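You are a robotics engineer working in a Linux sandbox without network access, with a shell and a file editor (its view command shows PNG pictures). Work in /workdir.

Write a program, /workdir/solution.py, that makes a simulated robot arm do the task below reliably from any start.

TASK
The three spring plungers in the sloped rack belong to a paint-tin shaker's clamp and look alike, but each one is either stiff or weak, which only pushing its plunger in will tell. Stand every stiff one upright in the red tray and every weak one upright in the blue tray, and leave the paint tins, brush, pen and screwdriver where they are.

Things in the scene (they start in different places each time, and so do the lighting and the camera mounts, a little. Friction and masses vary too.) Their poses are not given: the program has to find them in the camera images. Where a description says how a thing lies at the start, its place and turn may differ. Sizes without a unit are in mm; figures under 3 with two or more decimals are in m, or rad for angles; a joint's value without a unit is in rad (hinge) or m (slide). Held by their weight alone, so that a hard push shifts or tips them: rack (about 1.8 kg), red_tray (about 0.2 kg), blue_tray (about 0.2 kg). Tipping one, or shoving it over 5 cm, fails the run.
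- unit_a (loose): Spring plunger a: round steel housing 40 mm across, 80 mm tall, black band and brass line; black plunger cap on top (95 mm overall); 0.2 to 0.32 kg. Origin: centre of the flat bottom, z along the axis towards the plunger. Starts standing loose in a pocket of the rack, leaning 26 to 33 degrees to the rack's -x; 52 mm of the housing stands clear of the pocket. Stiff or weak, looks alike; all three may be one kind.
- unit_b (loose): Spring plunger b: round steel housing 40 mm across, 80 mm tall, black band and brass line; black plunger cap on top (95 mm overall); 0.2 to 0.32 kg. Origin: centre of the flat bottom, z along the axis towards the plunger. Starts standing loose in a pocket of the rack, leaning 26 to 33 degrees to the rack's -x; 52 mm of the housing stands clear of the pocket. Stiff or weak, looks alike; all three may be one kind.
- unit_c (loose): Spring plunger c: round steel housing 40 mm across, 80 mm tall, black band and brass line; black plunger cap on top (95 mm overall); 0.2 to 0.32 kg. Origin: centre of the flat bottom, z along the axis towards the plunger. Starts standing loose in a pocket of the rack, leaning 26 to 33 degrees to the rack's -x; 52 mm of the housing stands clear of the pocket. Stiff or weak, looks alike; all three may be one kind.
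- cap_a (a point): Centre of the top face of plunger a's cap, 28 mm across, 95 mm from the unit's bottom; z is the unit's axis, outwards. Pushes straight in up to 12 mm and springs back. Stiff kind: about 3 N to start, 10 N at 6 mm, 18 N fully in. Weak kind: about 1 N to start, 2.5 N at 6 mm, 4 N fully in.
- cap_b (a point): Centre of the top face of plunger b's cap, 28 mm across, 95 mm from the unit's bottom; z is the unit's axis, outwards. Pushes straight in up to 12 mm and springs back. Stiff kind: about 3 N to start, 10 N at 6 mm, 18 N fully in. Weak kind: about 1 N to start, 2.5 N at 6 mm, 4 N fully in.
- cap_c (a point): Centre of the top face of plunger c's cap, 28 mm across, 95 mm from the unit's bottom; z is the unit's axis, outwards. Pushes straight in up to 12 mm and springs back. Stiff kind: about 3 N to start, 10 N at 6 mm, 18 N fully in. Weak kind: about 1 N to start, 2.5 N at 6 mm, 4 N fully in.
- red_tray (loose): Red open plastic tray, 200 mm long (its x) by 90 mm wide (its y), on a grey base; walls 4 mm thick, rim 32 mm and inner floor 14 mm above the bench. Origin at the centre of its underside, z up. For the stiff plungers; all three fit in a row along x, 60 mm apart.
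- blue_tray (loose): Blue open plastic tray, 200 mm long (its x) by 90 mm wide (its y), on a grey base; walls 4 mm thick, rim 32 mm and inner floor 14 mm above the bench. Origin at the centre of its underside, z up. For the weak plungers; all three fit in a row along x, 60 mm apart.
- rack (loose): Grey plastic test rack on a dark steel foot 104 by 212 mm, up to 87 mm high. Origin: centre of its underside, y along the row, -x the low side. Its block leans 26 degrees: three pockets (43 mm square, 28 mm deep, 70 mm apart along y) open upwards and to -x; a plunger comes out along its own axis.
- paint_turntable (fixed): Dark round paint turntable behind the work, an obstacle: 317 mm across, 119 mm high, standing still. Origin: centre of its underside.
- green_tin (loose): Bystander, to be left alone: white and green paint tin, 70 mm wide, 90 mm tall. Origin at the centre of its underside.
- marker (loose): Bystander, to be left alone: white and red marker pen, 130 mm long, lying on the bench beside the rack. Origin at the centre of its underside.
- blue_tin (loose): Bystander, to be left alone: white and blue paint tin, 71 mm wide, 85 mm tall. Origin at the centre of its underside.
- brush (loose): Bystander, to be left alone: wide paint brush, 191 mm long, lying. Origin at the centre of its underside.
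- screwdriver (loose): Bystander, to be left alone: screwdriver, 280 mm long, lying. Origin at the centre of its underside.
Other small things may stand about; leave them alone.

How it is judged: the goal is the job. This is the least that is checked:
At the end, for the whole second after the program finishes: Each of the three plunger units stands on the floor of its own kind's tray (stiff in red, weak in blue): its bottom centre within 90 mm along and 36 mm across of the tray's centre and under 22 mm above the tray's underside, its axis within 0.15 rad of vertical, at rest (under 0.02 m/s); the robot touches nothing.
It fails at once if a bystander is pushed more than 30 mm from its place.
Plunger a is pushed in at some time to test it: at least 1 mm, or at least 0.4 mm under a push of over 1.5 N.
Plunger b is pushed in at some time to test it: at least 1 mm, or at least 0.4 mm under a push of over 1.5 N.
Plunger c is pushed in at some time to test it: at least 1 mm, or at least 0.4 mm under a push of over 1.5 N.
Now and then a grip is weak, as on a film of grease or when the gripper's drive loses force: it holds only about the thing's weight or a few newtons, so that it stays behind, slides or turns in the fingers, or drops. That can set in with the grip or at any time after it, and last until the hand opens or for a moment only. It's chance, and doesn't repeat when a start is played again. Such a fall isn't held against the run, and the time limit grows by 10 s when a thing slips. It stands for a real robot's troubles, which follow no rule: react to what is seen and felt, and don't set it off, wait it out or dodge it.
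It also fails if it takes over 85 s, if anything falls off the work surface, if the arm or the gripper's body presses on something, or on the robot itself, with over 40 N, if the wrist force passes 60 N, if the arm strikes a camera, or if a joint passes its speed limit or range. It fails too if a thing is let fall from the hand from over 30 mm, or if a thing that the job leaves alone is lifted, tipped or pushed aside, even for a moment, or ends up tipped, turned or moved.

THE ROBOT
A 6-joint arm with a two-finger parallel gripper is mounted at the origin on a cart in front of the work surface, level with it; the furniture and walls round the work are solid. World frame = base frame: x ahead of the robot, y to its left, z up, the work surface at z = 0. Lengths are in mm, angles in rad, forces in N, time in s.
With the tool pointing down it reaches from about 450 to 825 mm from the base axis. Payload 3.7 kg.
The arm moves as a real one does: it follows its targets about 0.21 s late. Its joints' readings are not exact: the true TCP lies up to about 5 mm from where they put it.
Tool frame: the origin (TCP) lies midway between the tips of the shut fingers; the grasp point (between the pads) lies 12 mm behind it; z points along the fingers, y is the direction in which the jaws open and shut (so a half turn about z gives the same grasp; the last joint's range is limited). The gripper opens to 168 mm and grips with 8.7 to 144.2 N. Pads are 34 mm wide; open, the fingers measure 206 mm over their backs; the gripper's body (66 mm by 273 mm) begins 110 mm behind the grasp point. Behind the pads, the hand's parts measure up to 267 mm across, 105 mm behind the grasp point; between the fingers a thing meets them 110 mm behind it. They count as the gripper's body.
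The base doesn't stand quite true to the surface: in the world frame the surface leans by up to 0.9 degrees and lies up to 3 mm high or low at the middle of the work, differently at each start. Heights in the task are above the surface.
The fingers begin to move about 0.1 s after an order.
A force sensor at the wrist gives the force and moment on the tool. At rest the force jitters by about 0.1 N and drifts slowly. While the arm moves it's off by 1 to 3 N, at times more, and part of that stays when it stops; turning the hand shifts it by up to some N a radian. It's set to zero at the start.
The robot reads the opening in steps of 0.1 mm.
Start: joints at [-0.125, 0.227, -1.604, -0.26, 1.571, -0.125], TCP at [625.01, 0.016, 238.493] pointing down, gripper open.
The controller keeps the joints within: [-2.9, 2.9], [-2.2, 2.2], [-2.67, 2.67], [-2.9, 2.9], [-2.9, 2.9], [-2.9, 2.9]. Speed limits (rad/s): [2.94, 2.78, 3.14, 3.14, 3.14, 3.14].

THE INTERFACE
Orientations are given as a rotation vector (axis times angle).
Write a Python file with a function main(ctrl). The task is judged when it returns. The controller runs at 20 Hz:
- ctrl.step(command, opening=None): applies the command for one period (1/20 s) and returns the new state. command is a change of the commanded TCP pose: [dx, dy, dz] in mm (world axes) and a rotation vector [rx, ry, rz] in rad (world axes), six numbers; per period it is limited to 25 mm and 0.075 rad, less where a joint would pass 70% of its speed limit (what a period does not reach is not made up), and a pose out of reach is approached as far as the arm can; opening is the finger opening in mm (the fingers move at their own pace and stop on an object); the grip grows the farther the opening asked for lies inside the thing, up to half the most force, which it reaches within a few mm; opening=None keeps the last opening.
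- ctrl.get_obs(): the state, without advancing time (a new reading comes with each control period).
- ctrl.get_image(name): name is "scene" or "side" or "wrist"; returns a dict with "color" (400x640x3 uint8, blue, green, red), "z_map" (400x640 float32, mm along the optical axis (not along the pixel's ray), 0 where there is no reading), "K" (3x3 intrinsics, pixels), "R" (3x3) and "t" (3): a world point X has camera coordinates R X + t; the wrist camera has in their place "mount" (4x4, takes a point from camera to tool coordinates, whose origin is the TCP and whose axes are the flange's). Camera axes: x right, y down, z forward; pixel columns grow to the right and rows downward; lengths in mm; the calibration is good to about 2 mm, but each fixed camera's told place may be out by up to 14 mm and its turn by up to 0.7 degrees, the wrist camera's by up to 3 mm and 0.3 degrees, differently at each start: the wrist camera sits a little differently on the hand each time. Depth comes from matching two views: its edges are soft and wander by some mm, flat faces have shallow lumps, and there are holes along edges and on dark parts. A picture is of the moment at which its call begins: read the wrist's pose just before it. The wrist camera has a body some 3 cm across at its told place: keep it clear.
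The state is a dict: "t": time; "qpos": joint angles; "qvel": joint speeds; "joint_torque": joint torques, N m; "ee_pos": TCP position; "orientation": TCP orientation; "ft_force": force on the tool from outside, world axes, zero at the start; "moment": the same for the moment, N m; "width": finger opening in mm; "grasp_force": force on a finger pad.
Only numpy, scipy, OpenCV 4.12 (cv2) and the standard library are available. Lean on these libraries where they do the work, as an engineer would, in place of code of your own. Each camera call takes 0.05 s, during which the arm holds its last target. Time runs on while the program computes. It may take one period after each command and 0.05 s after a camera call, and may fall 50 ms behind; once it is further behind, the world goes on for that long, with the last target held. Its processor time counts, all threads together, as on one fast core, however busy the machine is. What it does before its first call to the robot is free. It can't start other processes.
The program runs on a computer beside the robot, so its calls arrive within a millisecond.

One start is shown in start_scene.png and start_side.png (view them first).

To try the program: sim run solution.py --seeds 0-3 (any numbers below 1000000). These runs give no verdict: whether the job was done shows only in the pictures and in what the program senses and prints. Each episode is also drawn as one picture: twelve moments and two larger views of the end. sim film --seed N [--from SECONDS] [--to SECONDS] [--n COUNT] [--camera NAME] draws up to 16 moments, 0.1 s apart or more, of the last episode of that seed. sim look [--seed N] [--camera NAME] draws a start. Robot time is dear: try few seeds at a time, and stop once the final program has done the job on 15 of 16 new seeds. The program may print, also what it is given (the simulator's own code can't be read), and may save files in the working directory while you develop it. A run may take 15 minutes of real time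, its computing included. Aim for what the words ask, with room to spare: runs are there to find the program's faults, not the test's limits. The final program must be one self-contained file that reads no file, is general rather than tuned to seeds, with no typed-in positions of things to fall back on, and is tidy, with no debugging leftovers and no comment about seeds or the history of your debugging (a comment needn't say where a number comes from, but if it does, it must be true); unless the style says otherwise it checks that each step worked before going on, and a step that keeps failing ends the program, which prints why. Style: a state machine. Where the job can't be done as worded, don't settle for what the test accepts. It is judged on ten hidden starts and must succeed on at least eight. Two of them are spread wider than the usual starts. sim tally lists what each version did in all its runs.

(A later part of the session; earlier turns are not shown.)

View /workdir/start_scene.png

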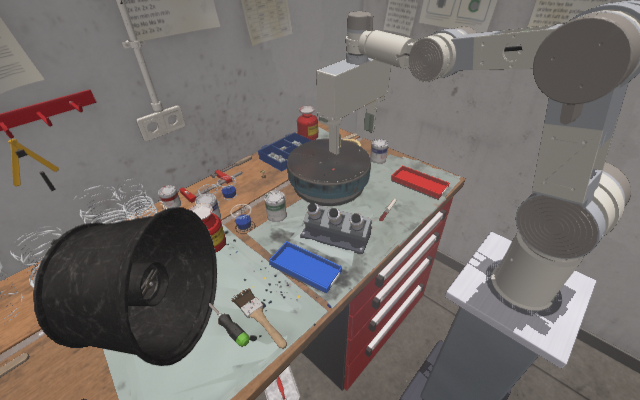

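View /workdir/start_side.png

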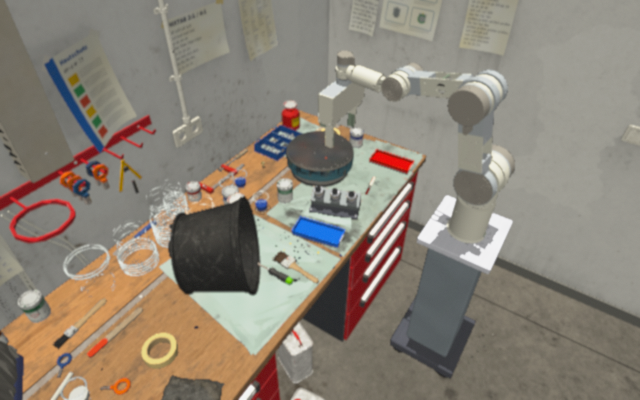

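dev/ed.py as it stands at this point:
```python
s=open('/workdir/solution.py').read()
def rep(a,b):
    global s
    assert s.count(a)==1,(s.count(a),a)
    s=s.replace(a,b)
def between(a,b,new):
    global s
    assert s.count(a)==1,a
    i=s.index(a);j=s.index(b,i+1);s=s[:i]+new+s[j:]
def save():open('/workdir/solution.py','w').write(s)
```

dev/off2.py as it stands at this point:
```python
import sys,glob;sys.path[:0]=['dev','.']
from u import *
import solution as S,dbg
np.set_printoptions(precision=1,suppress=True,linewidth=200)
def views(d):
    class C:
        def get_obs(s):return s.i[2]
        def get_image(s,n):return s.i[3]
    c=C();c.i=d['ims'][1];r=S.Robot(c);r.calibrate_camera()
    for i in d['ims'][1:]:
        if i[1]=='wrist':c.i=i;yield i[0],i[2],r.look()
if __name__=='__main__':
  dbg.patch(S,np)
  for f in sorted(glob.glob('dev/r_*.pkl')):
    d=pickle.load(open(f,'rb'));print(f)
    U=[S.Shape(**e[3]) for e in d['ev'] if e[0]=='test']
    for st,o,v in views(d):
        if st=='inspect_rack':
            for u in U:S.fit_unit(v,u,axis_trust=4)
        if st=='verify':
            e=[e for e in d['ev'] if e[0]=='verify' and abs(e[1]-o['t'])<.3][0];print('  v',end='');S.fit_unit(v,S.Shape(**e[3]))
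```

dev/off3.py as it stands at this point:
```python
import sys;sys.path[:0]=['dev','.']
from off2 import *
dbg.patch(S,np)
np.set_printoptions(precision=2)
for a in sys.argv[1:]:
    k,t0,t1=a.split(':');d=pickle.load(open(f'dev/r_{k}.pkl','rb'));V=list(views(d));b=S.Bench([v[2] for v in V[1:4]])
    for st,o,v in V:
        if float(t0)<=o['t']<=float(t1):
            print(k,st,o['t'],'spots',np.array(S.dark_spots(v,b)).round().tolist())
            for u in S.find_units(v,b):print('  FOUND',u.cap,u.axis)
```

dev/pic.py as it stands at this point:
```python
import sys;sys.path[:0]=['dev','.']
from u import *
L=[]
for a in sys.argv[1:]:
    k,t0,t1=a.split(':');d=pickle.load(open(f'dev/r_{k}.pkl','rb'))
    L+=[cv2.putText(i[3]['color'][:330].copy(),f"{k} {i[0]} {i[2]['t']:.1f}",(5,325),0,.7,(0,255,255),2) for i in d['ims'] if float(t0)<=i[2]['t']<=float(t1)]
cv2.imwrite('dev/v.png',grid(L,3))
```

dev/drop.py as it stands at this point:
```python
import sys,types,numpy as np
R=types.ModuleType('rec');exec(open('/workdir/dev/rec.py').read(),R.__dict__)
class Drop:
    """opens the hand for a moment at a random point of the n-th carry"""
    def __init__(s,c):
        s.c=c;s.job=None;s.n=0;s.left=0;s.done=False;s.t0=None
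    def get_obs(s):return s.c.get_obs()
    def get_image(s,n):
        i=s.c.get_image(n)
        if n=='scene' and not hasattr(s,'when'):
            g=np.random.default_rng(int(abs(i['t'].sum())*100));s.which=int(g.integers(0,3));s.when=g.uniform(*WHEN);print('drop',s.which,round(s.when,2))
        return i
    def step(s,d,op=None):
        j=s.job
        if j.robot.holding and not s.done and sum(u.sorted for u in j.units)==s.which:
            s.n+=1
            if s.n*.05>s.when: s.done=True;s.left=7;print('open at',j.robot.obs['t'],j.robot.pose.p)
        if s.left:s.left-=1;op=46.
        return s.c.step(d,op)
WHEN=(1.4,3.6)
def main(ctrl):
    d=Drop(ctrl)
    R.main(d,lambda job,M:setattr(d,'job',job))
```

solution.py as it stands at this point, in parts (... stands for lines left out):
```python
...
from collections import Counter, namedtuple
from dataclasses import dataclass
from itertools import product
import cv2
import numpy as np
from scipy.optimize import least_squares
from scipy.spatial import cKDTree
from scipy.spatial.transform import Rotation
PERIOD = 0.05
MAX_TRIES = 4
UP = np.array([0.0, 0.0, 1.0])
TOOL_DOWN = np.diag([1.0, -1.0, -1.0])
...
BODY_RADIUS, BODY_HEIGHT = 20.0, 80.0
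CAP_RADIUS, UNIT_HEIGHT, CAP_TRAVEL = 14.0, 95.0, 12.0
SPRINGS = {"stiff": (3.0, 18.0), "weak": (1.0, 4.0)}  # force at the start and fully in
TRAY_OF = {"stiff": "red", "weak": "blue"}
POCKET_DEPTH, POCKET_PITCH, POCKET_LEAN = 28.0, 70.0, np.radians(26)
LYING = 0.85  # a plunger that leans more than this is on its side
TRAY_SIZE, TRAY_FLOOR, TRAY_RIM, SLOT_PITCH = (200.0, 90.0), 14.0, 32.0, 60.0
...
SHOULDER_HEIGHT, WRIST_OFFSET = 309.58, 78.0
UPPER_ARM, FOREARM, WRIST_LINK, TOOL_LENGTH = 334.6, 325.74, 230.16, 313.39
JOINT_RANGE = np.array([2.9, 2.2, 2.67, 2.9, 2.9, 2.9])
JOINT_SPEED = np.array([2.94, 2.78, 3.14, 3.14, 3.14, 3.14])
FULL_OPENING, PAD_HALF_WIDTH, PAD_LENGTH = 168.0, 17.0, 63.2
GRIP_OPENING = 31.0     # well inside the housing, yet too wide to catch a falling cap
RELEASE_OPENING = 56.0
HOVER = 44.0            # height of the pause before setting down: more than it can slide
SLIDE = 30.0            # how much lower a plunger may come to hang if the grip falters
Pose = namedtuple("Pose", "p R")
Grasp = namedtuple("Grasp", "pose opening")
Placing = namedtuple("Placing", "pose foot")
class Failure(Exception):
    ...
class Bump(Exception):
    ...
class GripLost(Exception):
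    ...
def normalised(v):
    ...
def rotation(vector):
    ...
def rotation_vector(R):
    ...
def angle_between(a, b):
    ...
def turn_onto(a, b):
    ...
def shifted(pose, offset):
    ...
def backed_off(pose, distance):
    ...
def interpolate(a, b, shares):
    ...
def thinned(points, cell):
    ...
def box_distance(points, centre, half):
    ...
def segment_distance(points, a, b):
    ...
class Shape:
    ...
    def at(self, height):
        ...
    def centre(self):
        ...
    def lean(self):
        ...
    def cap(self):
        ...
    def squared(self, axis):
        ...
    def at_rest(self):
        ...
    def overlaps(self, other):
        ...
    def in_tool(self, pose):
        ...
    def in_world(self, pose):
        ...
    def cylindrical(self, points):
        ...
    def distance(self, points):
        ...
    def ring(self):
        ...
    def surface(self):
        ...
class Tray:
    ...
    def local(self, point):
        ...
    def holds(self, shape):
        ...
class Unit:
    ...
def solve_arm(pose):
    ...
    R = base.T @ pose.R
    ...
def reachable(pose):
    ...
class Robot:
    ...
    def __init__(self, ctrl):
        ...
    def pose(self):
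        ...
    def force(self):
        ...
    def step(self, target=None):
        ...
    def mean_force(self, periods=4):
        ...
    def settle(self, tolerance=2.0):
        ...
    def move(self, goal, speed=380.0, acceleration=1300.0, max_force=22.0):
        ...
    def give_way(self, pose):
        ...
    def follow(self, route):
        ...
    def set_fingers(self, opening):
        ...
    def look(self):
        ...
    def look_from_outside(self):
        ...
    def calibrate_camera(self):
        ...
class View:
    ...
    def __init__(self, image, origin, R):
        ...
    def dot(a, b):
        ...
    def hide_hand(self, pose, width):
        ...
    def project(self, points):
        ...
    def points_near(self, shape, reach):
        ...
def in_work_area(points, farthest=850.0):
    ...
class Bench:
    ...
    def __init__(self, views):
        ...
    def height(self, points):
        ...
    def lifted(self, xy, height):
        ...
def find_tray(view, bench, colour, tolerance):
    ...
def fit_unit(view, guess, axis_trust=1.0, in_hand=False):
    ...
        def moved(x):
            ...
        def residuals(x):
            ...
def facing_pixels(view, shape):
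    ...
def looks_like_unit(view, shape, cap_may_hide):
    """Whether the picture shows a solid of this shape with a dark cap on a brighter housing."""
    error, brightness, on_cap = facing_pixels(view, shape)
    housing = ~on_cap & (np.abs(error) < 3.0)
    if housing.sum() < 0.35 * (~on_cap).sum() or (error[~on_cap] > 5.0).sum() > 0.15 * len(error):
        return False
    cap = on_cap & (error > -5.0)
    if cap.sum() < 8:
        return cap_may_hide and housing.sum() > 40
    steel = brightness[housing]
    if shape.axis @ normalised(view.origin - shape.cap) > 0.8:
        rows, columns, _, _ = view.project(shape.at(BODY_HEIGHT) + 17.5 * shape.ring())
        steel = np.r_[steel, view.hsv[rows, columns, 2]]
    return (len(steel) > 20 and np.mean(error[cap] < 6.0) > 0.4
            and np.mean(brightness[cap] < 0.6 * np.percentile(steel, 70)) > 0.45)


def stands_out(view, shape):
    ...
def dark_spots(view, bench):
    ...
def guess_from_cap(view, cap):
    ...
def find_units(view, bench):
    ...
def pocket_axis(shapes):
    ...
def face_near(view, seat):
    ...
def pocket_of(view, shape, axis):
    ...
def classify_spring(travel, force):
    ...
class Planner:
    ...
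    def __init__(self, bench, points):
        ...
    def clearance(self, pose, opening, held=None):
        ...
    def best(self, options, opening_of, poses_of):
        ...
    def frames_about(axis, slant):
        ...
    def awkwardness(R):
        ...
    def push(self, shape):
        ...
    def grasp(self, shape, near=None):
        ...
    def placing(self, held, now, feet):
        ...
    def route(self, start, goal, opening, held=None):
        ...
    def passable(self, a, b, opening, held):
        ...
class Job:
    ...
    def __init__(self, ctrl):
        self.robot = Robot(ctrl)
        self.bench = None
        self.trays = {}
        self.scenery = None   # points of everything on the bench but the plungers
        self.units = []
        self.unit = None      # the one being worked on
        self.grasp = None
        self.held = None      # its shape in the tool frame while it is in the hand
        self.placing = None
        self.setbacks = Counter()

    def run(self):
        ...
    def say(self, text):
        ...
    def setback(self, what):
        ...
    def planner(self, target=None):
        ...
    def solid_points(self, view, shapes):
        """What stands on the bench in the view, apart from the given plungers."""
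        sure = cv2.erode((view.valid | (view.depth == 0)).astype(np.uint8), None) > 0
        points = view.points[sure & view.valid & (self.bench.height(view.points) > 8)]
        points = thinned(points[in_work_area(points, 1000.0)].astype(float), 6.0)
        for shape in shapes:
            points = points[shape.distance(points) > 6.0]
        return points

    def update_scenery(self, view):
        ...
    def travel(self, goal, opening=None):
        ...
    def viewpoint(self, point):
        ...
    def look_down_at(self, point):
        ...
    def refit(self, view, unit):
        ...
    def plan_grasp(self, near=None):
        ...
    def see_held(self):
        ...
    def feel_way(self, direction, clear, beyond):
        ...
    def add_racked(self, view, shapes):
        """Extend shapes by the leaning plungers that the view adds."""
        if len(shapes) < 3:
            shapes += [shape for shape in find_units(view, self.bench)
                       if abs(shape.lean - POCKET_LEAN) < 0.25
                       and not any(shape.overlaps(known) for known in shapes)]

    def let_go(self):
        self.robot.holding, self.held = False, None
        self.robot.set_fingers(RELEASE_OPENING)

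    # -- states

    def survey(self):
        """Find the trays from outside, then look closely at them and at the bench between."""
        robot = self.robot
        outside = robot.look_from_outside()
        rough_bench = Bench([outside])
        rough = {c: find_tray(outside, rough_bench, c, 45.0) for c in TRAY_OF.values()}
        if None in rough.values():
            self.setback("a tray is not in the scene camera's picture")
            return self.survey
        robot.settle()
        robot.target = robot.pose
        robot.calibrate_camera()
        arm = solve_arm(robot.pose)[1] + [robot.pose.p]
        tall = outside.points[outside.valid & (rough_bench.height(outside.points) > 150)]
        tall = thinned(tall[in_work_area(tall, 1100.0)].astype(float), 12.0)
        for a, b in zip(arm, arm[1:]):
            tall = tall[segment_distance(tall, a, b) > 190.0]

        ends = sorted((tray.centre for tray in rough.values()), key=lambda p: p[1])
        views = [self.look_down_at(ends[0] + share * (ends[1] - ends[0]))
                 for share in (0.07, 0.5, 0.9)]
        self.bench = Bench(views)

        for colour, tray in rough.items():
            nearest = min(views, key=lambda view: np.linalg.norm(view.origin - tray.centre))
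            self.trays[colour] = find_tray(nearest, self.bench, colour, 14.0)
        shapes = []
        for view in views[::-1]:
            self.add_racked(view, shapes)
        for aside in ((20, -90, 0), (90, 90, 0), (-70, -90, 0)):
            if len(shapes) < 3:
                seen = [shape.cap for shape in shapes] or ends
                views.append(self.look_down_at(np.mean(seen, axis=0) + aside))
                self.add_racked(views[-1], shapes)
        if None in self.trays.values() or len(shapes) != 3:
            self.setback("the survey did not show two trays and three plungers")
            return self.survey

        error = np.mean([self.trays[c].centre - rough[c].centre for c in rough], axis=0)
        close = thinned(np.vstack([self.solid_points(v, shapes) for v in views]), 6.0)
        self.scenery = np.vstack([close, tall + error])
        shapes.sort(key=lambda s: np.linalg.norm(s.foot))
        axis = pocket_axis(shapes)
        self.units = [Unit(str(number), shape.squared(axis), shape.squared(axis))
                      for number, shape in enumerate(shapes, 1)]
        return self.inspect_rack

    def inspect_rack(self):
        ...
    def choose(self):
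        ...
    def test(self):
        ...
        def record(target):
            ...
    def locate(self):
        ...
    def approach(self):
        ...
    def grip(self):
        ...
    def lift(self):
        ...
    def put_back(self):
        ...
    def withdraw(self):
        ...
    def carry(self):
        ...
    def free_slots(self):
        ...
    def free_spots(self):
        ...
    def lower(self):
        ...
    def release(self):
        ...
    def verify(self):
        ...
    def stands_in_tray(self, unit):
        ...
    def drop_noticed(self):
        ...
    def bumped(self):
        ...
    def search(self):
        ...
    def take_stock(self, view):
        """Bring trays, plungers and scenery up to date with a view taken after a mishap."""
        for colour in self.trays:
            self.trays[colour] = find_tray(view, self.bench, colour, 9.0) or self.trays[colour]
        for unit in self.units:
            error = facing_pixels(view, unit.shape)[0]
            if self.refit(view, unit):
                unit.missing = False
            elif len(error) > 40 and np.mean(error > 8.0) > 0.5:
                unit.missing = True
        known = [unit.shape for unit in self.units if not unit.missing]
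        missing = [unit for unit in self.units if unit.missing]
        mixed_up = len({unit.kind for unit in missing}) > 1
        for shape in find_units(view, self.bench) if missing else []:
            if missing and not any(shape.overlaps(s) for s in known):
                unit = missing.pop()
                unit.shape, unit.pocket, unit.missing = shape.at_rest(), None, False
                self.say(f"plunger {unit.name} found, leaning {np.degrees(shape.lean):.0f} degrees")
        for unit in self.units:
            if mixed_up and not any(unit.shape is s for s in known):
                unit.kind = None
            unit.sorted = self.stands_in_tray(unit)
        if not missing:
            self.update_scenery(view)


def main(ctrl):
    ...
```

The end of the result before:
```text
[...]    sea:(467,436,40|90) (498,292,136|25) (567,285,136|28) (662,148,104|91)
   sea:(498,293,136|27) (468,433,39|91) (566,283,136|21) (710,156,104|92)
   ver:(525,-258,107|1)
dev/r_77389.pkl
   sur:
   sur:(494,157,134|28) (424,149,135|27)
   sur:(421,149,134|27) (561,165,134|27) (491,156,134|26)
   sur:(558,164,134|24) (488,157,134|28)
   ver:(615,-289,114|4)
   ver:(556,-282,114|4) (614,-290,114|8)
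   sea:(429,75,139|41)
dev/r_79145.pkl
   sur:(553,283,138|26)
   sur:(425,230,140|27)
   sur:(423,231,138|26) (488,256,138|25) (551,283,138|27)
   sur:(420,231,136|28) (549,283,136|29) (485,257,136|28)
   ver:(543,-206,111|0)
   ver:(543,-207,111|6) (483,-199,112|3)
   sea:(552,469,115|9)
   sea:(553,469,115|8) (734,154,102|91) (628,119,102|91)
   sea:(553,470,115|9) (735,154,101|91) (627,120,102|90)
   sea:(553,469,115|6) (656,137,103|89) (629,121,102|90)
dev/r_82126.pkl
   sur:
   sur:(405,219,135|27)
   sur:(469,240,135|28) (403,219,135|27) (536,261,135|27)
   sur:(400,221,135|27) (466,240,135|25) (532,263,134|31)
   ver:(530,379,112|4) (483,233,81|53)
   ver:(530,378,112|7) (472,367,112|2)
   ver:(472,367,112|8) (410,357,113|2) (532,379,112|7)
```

```bash
cd /workdir; python3 - <<'E'
import sys;sys.path.insert(0,'dev')
from ed import *
rep("0.6 * np.percentile(steel, 70)","0.7 * np.percentile(steel, 70)")
rep('''        self.units = []
''','''        self.surveyed = None  # the same as first seen, for nearest-point queries
        self.units = []
''')
rep('''        self.scenery = np.vstack([close, tall + error])
''','''        self.scenery = np.vstack([close, tall + error])
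        self.surveyed = cKDTree(self.scenery)
''')
rep('''        robot.calibrate_camera()
''','''        robot.calibrate_camera()
        first_view = robot.look()
''')
rep("for v in views]), 6.0)","for v in [first_view, *views]]), 5.0)")
rep("cell):\n","cell):\n")
rep("astype(float), 6.0)\n        for shape in shapes:","astype(float), 4.0)\n        for shape in shapes:")
rep("if missing and not any(shape.overlaps(s) for s in known):","if missing and self.is_new(shape) and not any(shape.overlaps(s) for s in known):")
rep('''    def let_go(self):''','''    def is_new(self, shape):
        """False if the shape's upper side was already there, as part of the scenery."""
        points, normals, _ = shape.surface()
        return np.mean(self.surveyed.query(points[normals[:, 2] > 0.3])[0] < 7.0) < 0.4

    def let_go(self):''')
rep("if abs(shape.lean - POCKET_LEAN) < 0.25\n","if abs(shape.lean - POCKET_LEAN) < 0.25 and self.bench.height(shape.cap) > 110\n")
save()
E
python3 - <<'E'
import sys;sys.path[:0]=['dev','.']
from off2 import *
for k in (75018,79145,77389,5):
    d=pickle.load(open(f'dev/r_{k}.pkl','rb'));V=list(views(d));b=S.Bench([v[2] for v in V[1:4]])
    class C: get_obs=lambda s:V[0][1]
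    j=S.Job(C());j.bench=b;sh=[]
    for v in V[3:0:-1]:j.add_racked(v[2],sh)
    T=S.cKDTree(np.vstack([j.solid_points(v[2],sh) for v in V[:4]]));print(len(sh),T.n)
    for st,o,v in V:
        if st in('search','verify'):
            for u in S.find_units(v,b):
                p,n,_=u.surface();print(k,u.cap,round(np.degrees(u.lean)),np.mean(T.query(p[n[:,2]>.3])[0]<7).round(2))
E
python3 - <<'E'
s=open('/workdir/dev/drop.py').read()
s=s.replace("s.which=int(g.integers(0,3))","g.integers(0,3);s.which=0")
s=s.replace("    R.main(d,lambda job,M:setattr(d,'job',job))","""    def hook(job,M):
        d.job=job;ch=job.choose
        def choose():
            if d.done and d.unit.sorted: job.say('RECOVERED');return None
            if d.done and not any(u.missing for u in job.units) and d.unit.kind: job.unit=d.unit;return job.approach
            return ch()
        job.choose=choose
    R.main(d,hook)""").replace("s.done=True;","s.done=True;s.unit=j.unit;")
open('/workdir/dev/drop.py','w').write(s)
E
sim run dev/drop.py --seeds 7,9,11,12,13,14
```

```text
3 32132
75018 [652.6 135.9 103.3] 91 0.68
75018 [625.2 118.1 102.5] 91 0.76
75018 [467.5 435.3  39.1] 91 0.0
75018 [467.3 435.9  40.2] 90 0.0
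75018 [498.  292.3 136.3] 25 0.0
75018 [566.5 284.6 136.3] 28 0.0
75018 [661.8 148.4 104.2] 91 0.69
75018 [498.4 292.5 135.7] 27 0.0
75018 [468.4 433.1  39.5] 91 0.0
75018 [565.9 283.3 136.2] 21 0.0
75018 [710.  155.8 103.8] 92 0.6
75018 [ 525.1 -257.9  106.8] 1 0.0
75018 [ 680.6 -146.4   99.1] 93 0.68
3 31751
79145 [ 543.  -206.2  111.5] 0 0.0
79145 [ 542.6 -207.1  111. ] 6 0.0
79145 [ 482.8 -199.2  112. ] 3 0.0
79145 [552.4 469.1 115.3] 9 0.0
79145 [655.3 136.3 103.6] 88 0.45
79145 [624.9 119.4 101.9] 91 0.71
79145 [552.9 469.  115.4] 8 0.0
79145 [734.2 153.6 102. ] 91 0.48
79145 [627.9 118.8 102. ] 91 0.64
79145 [552.8 469.9 115.1] 9 0.0
79145 [734.8 153.6 101.4] 91 0.46
79145 [626.6 119.7 102. ] 90 0.68
79145 [552.7 468.8 115.4] 6 0.0
79145 [656.2 137.5 103. ] 89 0.43
79145 [628.7 121.3 102.5] 90 0.69
3 37529
77389 [ 615.2 -288.8  113.6] 4 0.0
77389 [ 556.  -281.8  113.9] 4 0.0
77389 [ 614.3 -289.6  113.6] 8 0.0
77389 [ 613.8 -289.6  114.3] 1 0.0
77389 [ 555.3 -283.8  114.3] 1 0.0
77389 [429.1  74.8 139.2] 41 0.0
3 39118
5 [ 536.2 -181.2  105.3] 3 0.0
5 [671.1 332.5 112.9] 3 0.0
5 [731.4 154.8  99.5] 93 0.78
5 [660.4 140.7 100.9] 91 0.86
5 [ 476.7 -176.8  105.2] 2 0.0
5 [ 535.6 -182.   105.2] 8 0.0
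seed 7: ran (25.87 s, 0.57 s of it while the program computed)
  peaks (forces smoothed over 0.04 s; joint_speed as a share of its limit): {'wrist_N': 7.94, 'joint_speed': 0.29}
  printed:
    drop 0 2.5
     10.2 s  plunger 1 is weak: 3.4 N at 8.1 mm
     13.5 s  plunger 2 is weak: 3.3 N at 8.4 mm
     16.5 s  plunger 3 is stiff: 8.1 N at 3.9 mm
    open at 21.4417 [585.5 476.3 107.9]
     22.1 s  plunger 3: slipped out of the fingers
     24.3 s  plunger 3 found, leaning 91 degrees
     24.3 s  gave up: no room for the fingers round plunger 3
    rec 75018 cam [-1.2 -1.7 -1.5]
seed 9: ran (35.3 s, 2.3 s of it while the program computed)
  peaks (forces smoothed over 0.04 s; joint_speed as a share of its limit): {'wrist_N': 8.59, 'joint_speed': 0.36}
  printed:
    drop 0 1.79
     10.0 s  plunger 1 is stiff: 8.3 N at 4.7 mm
     13.0 s  plunger 2 is stiff: 8.3 N at 4.7 mm
     16.0 s  plunger 3 is stiff: 8.2 N at 4.6 mm
    open at 20.3083 [560.2 169.6 202. ]
     20.9 s  plunger 3: slipped out of the fingers
     33.4 s  plunger 3 found, leaning 91 degrees
     33.4 s  gave up: no room for the fingers round plunger 3
    rec 77389 cam [-1.  -0.  -1.2]
seed 11: ran (35.89 s, 0.79 s of it while the program computed)
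  peaks (forces smoothed over 0.04 s; joint_speed as a share of its limit): {'wrist_N': 14.06, 'joint_speed': 0.33}
  printed:
    drop 0 2.33
      9.5 s  plunger 1 is stiff: 8.0 N at 4.0 mm
     12.4 s  plunger 2 is stiff: 8.5 N at 3.9 mm
     15.6 s  plunger 3 is weak: 3.4 N at 8.4 mm
    open at 20.525 [557.8 174.8 200.2]
     21.1 s  plunger 3: slipped out of the fingers
     22.5 s  plunger 3 found, leaning 6 degrees
     34.5 s  plunger 3 stands in the blue tray
     34.5 s  RECOVERED
    rec 78322 cam [-3.6 -0.3  0.8]
seed 12: ran (40.13 s, 0.63 s of it while the program computed)
  peaks (forces smoothed over 0.04 s; joint_speed as a share of its limit): {'wrist_N': 8.9, 'joint_speed': 0.37}
  printed:
    drop 0 3.03
      9.8 s  plunger 1 is weak: 3.0 N at 8.0 mm
     13.0 s  plunger 2 is stiff: 8.9 N at 5.4 mm
     16.2 s  plunger 3 is stiff: 8.2 N at 4.7 mm
    open at 21.9667 [580.5 -69.9 208.9]
     22.6 s  plunger 3: slipped out of the fingers
     23.9 s  plunger 3 found, leaning 106 degrees
     38.8 s  plunger 3 stands in the red tray
     38.8 s  RECOVERED
    rec 75979 cam [ 0.4 -1.5 -3.4]
seed 13: stopped at 79.23 s: the program stopped with an error, or used up its computing time (79.23 s, 5.23 s of it while the program computed)
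  peaks (forces smoothed over 0.04 s; joint_speed as a share of its limit): {'wrist_N': 8.69, 'joint_speed': 0.37}
  printed:
    Traceback (most recent call last):
      File "/workdir/dev/drop.py", line 30, in main
        R.main(d,hook)
        ~~~~~~^^^^^^^^
      File "<string>", line 28, in main
    OSError: [Errno 27] File too large
    drop 0 1.91
     10.0 s  plunger 1 is stiff: 8.4 N at 5.0 mm
     13.2 s  plunger 2 is weak: 3.0 N at 8.4 mm
     16.4 s  plunger 3 is weak: 3.3 N at 8.4 mm
    open at 20.9333 [562.3 209.  200.2]
     21.5 s  plunger 3: slipped out of the fingers
     35.9 s  plunger 3: not found on the bench
     50.5 s  plunger 3: not found on the bench
     64.8 s  plunger 3: not found on the bench
     79.2 s  plunger 3: not found on the bench
     79.2 s  gave up: plunger 3: not found on the bench (4 times)
    rec 76725 cam [-0.6  0.3 -2.4]
seed 14: ran (25.05 s, 0.6 s of it while the program computed)
  peaks (forces smoothed over 0.04 s; joint_speed as a share of its limit): {'wrist_N': 8.1, 'joint_speed': 0.29}
  printed:
    drop 0 2.61
      9.5 s  plunger 1 is weak: 3.0 N at 8.0 mm
     12.7 s  plunger 2 is stiff: 7.8 N at 3.9 mm
     16.2 s  plunger 3 is weak: 3.2 N at 8.0 mm
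    open at 21.5 [617.6 119.4 224.7]
     22.1 s  plunger 3: slipped out of the fingers
     23.4 s  plunger 3 found, leaning 90 degrees
     23.4 s  gave up: no room for the fingers round plunger 3
    rec 77263 cam [-2.4 -0.6 -1. ]
seed 7 drawn, picture: /workdir/pics/film_23_7.png
seed 9 drawn, picture: /workdir/pics/film_23_9.png
seed 11 drawn, picture: /workdir/pics/film_23_11.png
seed 12 drawn, picture: /workdir/pics/film_23_12.png
seed 13 drawn, picture: /workdir/pics/film_23_13.png
seed 14 drawn, picture: /workdir/pics/film_23_14.png
6 run
```

```bash
cd /workdir; rm dev/r_76725.pkl; python3 dev/pic.py 75018:24:28 77389:20:40 77263:22:30 75979:23:40; sim film --seed 13 --from 20.8 --to 23 --n 12 --camera scene
```

View /workdir/dev/v.png

View /workdir/pics/film_23_13.png

```text
picture: /workdir/pics/part_0_13.png
```

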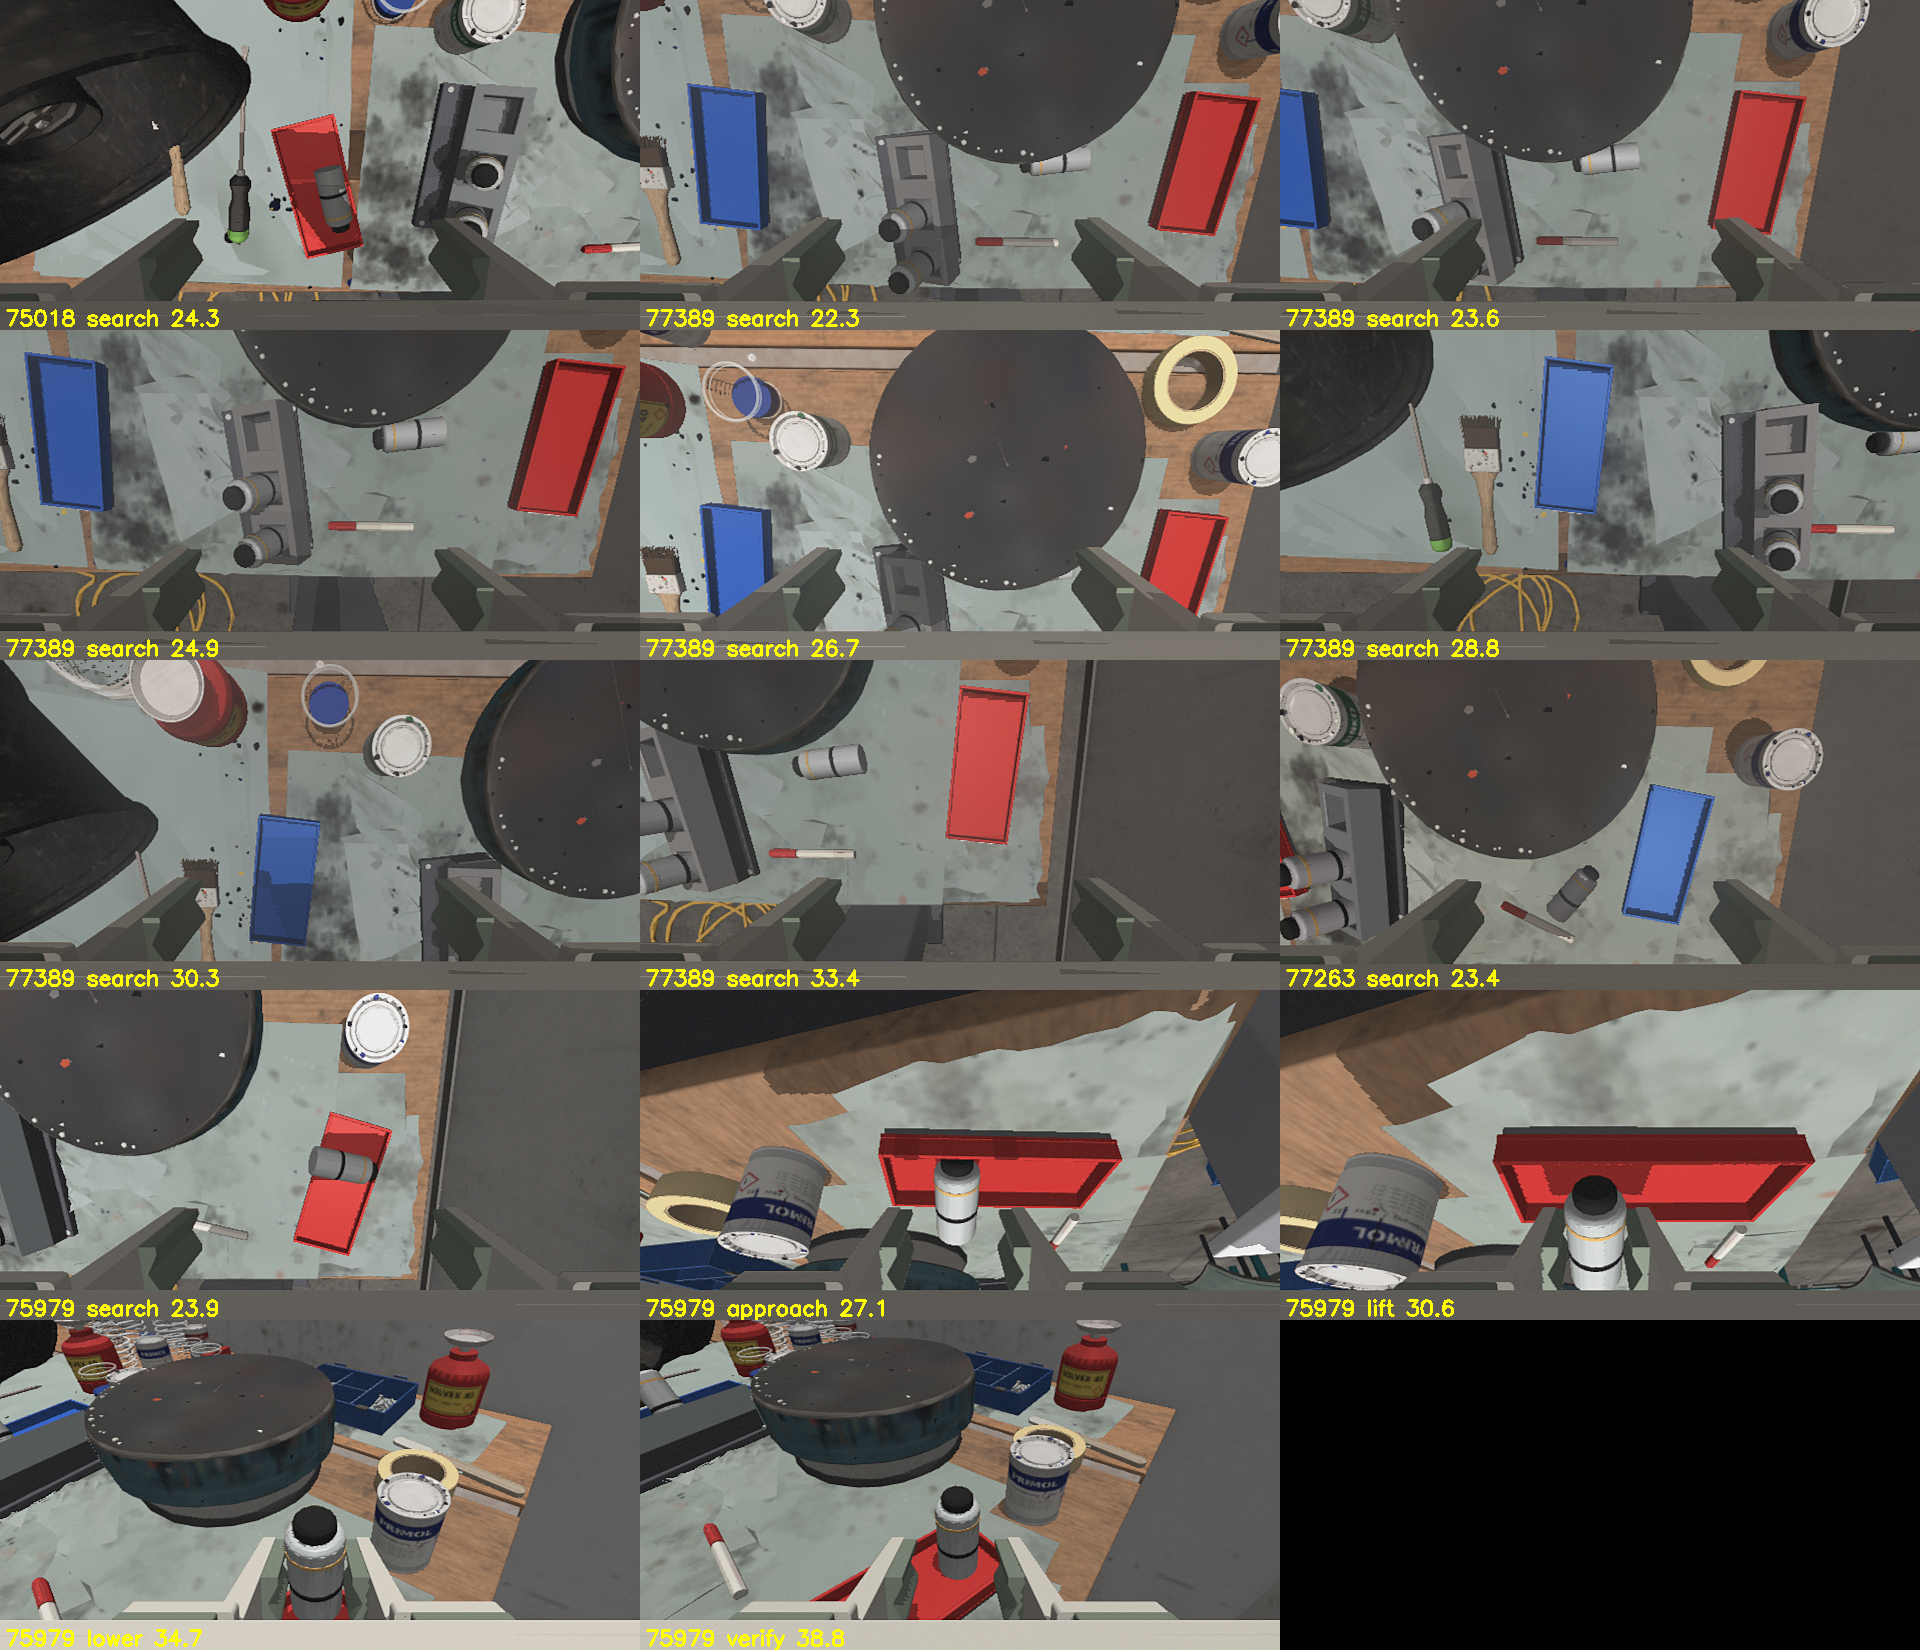

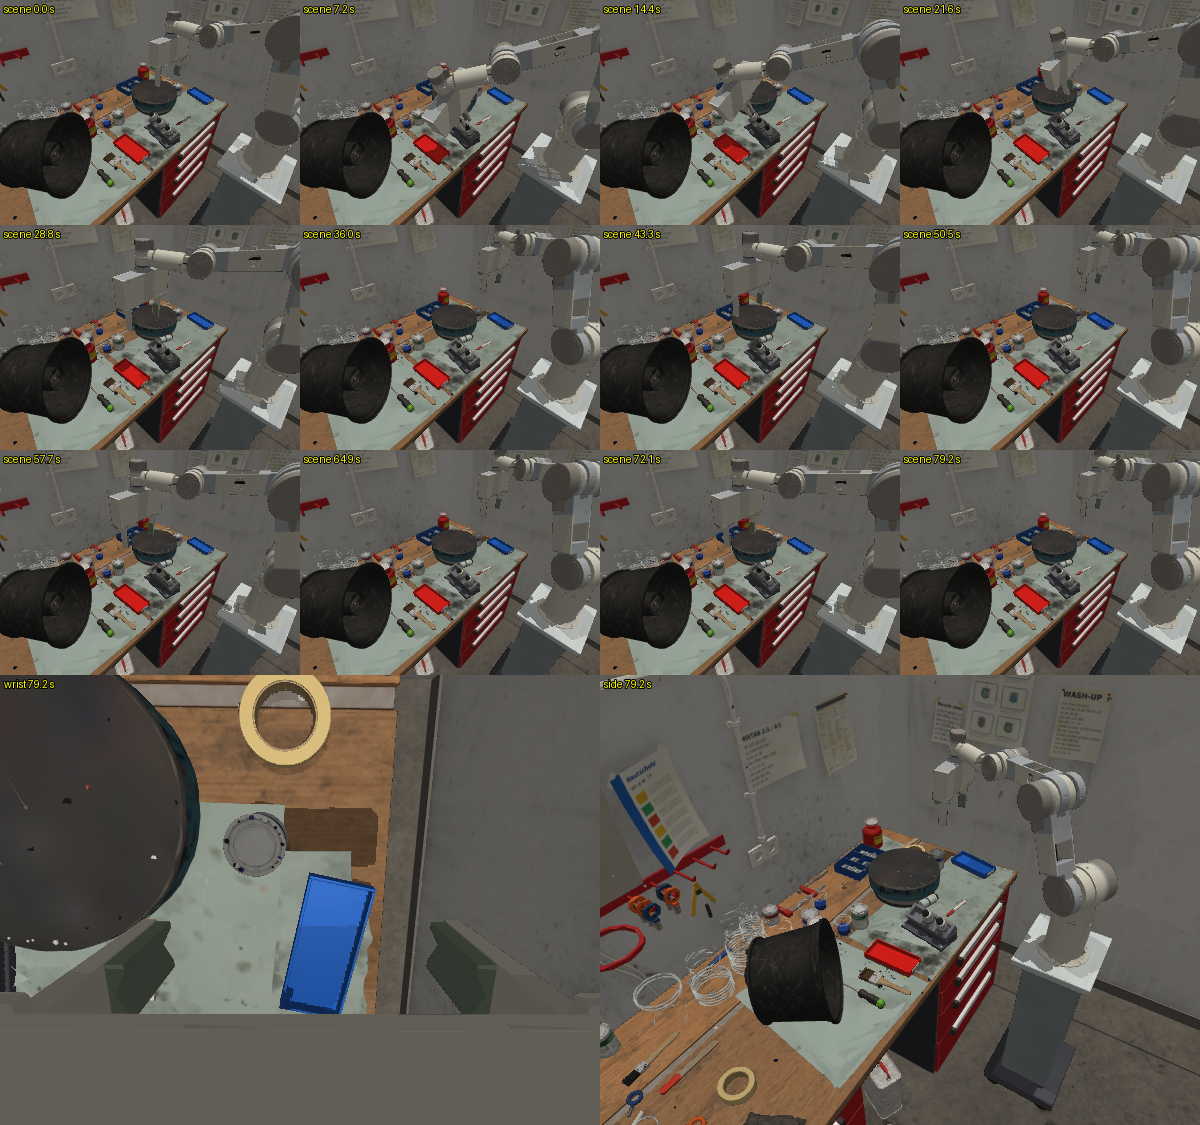

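```bash
cd /workdir; python3 dev/off3.py 77389:22:25; sim film --seed 13 --from 22.5 --to 27 --n 6 --camera wrist
```

View /workdir/pics/part_1_13.png

```text
77389 search 22.3083 spots [[422.0, 145.0, 127.0], [492.0, 153.0, 128.0], [560.0, 513.0, 7.0], [766.0, 480.0, 10.0], [721.0, -297.0, 63.0], [641.0, -250.0, 23.0], [551.0, -329.0, 21.0], [424.0, 70.0, 14.0], [413.0, 164.0, 17.0], [543.0, 127.0, 59.0], [460.0, 399.0, 20.0], [561.0, 142.0, 48.0]]
        ? True True [422.02 149.87 133.82] [-0.05  0.45  0.89] cap 62 66 hous 85 117 empty 1 V 46.0 80.0
        ? True True [490.36 156.96 133.83] [-0.09  0.44  0.89] cap 63 64 hous 80 103 empty 0 V 52.0 110.0
        ? True False [572.55 512.27   1.63] [ 0.94 -0.33  0.08] cap 77 77 hous 95 130 empty 5 V 84.0 172.0
        ? False False [753.33 473.55  16.91] [ 0.02 -0.    1.  ] cap 32 75 hous 11 110 empty 0 V 155.0 150.0
        ? True False [ 721.14 -302.66   82.  ] [-0.23  0.07  0.97] cap 36 36 hous 97 109 empty 0 V 59.5 84.0
        ? False False [ 653.47 -249.59   20.87] [0.96 0.12 0.25] cap 18 30 hous 37 117 empty 31 V 126.0 182.4
        ? False False [ 548.19 -325.23   30.17] [-0.43 -0.53  0.73] cap 12 30 hous 19 130 empty 9 V 102.5 184.0
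        ? False False [424.8   59.17  21.39] [-0.01  0.06  1.  ] cap 20 66 hous 8 71 empty 0 V 138.5 146.9
        ? False False [406.36 165.74   7.62] [-0.79 -0.58  0.21] cap 13 15 hous 36 109 empty 12 V 147.0 160.5
        ? False False [554.78 134.91  56.96] [ 0.78  0.59 -0.17] cap 7 30 hous 57 130 empty 43 V 124.5 118.0
        ? False True [452.03 403.86  21.68] [-0.67  0.58  0.47] cap 17 29 hous 41 129 empty 17 V 121.0 127.0
        ? False False [569.68 138.63  55.5 ] [ 0.95  0.29 -0.1 ] cap 9 30 hous 25 130 empty 23 V 107.0 118.8
  FOUND [422.02 149.87 133.82] [-0.05  0.45  0.89]
  FOUND [490.36 156.96 133.83] [-0.09  0.44  0.89]
77389 search 23.625 spots [[495.0, 154.0, 129.0], [553.0, -26.0, 28.0], [647.0, 350.0, 18.0], [562.0, 146.0, 48.0], [432.0, 20.0, 8.0], [408.0, 107.0, 73.0]]
        ? True True [493.23 158.2  133.42] [-0.01  0.48  0.88] cap 57 58 hous 49 75 empty 0 V 56.0 111.0
        ? True False [554.96 -16.85  21.77] [-0.15  0.99 -0.02] cap 11 16 hous 92 115 empty 1 V 57.5 171.7
        ? False False [656.28 352.06  16.83] [ 0.96 -0.28  0.04] cap 24 29 hous 46 130 empty 66 V 84.0 92.49999999999996
        ? False False [571.62 141.16  55.36] [ 0.89  0.44 -0.09] cap 6 27 hous 36 124 empty 15 V 90.0 120.5
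        ? False False [434.38  34.47   3.7 ] [0.18 0.97 0.18] cap 26 30 hous 54 129 empty 15 V 117.0 140.0
        ? False True [401.15  97.11  73.31] [-0.99 -0.06  0.1 ] cap 27 28 hous 72 83 empty 3 V 89.0 88.0
  FOUND [493.23 158.2  133.42] [-0.01  0.48  0.88]
77389 search 24.95 spots [[422.0, 145.0, 128.0], [492.0, 152.0, 128.0], [563.0, -80.0, 35.0], [557.0, -26.0, 26.0], [637.0, -335.0, 25.0], [613.0, -336.0, 21.0], [585.0, 137.0, 54.0], [512.0, -237.0, 25.0], [398.0, 79.0, 72.0], [584.0, 136.0, 44.0], [531.0, 83.0, 16.0], [489.0, 78.0, 20.0], [380.0, 347.0, 5.0]]
        ? True True [422.05 148.99 134.25] [-0.07  0.44  0.89] cap 67 71 hous 87 113 empty 0 V 47.0 101.0
        ? True True [491.94 156.49 134.37] [-0.05  0.44  0.9 ] cap 67 68 hous 80 106 empty 0 V 58.0 108.0
        ? False False [567.17 -88.52  31.59] [ 0.23 -0.94  0.23] cap 30 30 hous 61 127 empty 47 V 101.5 151.0
        ? True False [555.12 -18.97  22.55] [-0.13  0.99 -0.01] cap 30 30 hous 119 127 empty 2 V 53.0 157.0
        ? False False [ 629.08 -332.36   33.76] [-0.52 -0.35  0.78] cap 55 73 hous 19 116 empty 11 V 64.0 161.6
        ? False False [ 602.43 -327.84   28.02] [-0.76  0.44  0.48] cap 57 74 hous 47 116 empty 21 V 117.5 141.0
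        ? False False [570.12 147.68  52.65] [-0.44  0.84 -0.32] cap 11 30 hous 28 124 empty 50 V 85.0 118.0
        ? False True [ 497.11 -235.1    23.15] [-0.91  0.3   0.28] cap 55 73 hous 45 117 empty 30 V 91.0 173.0
        ? True True [388.22  83.82  70.97] [-0.96 -0.27  0.1 ] cap 15 26 hous 61 130 empty 22 V 73.5 110.0
        ? False True [578.52 132.25  64.06] [ 0.22 -0.59  0.78] cap 18 67 hous 46 91 empty 19 V 85.0 149.0
        ? False False [532.64  71.62  21.53] [ 0.   -0.03  1.  ] cap 3 48 hous 0 0 empty 0 V 138.0 0
        ? False False [491.05  66.41  24.97] [-0.15 -0.25  0.96] cap 17 61 hous 3 46 empty 0 V 136.0 131.4
        ? False False [365.8  354.38   0.26] [-0.91  0.37  0.17] cap 30 30 hous 63 121 empty 5 V 107.0 102.0
  FOUND [422.05 148.99 134.25] [-0.07  0.44  0.89]
  FOUND [491.94 156.49 134.37] [-0.05  0.44  0.9 ]
  FOUND [388.22  83.82  70.97] [-0.96 -0.27  0.1 ]
picture: /workdir/pics/part_1_13.png
```

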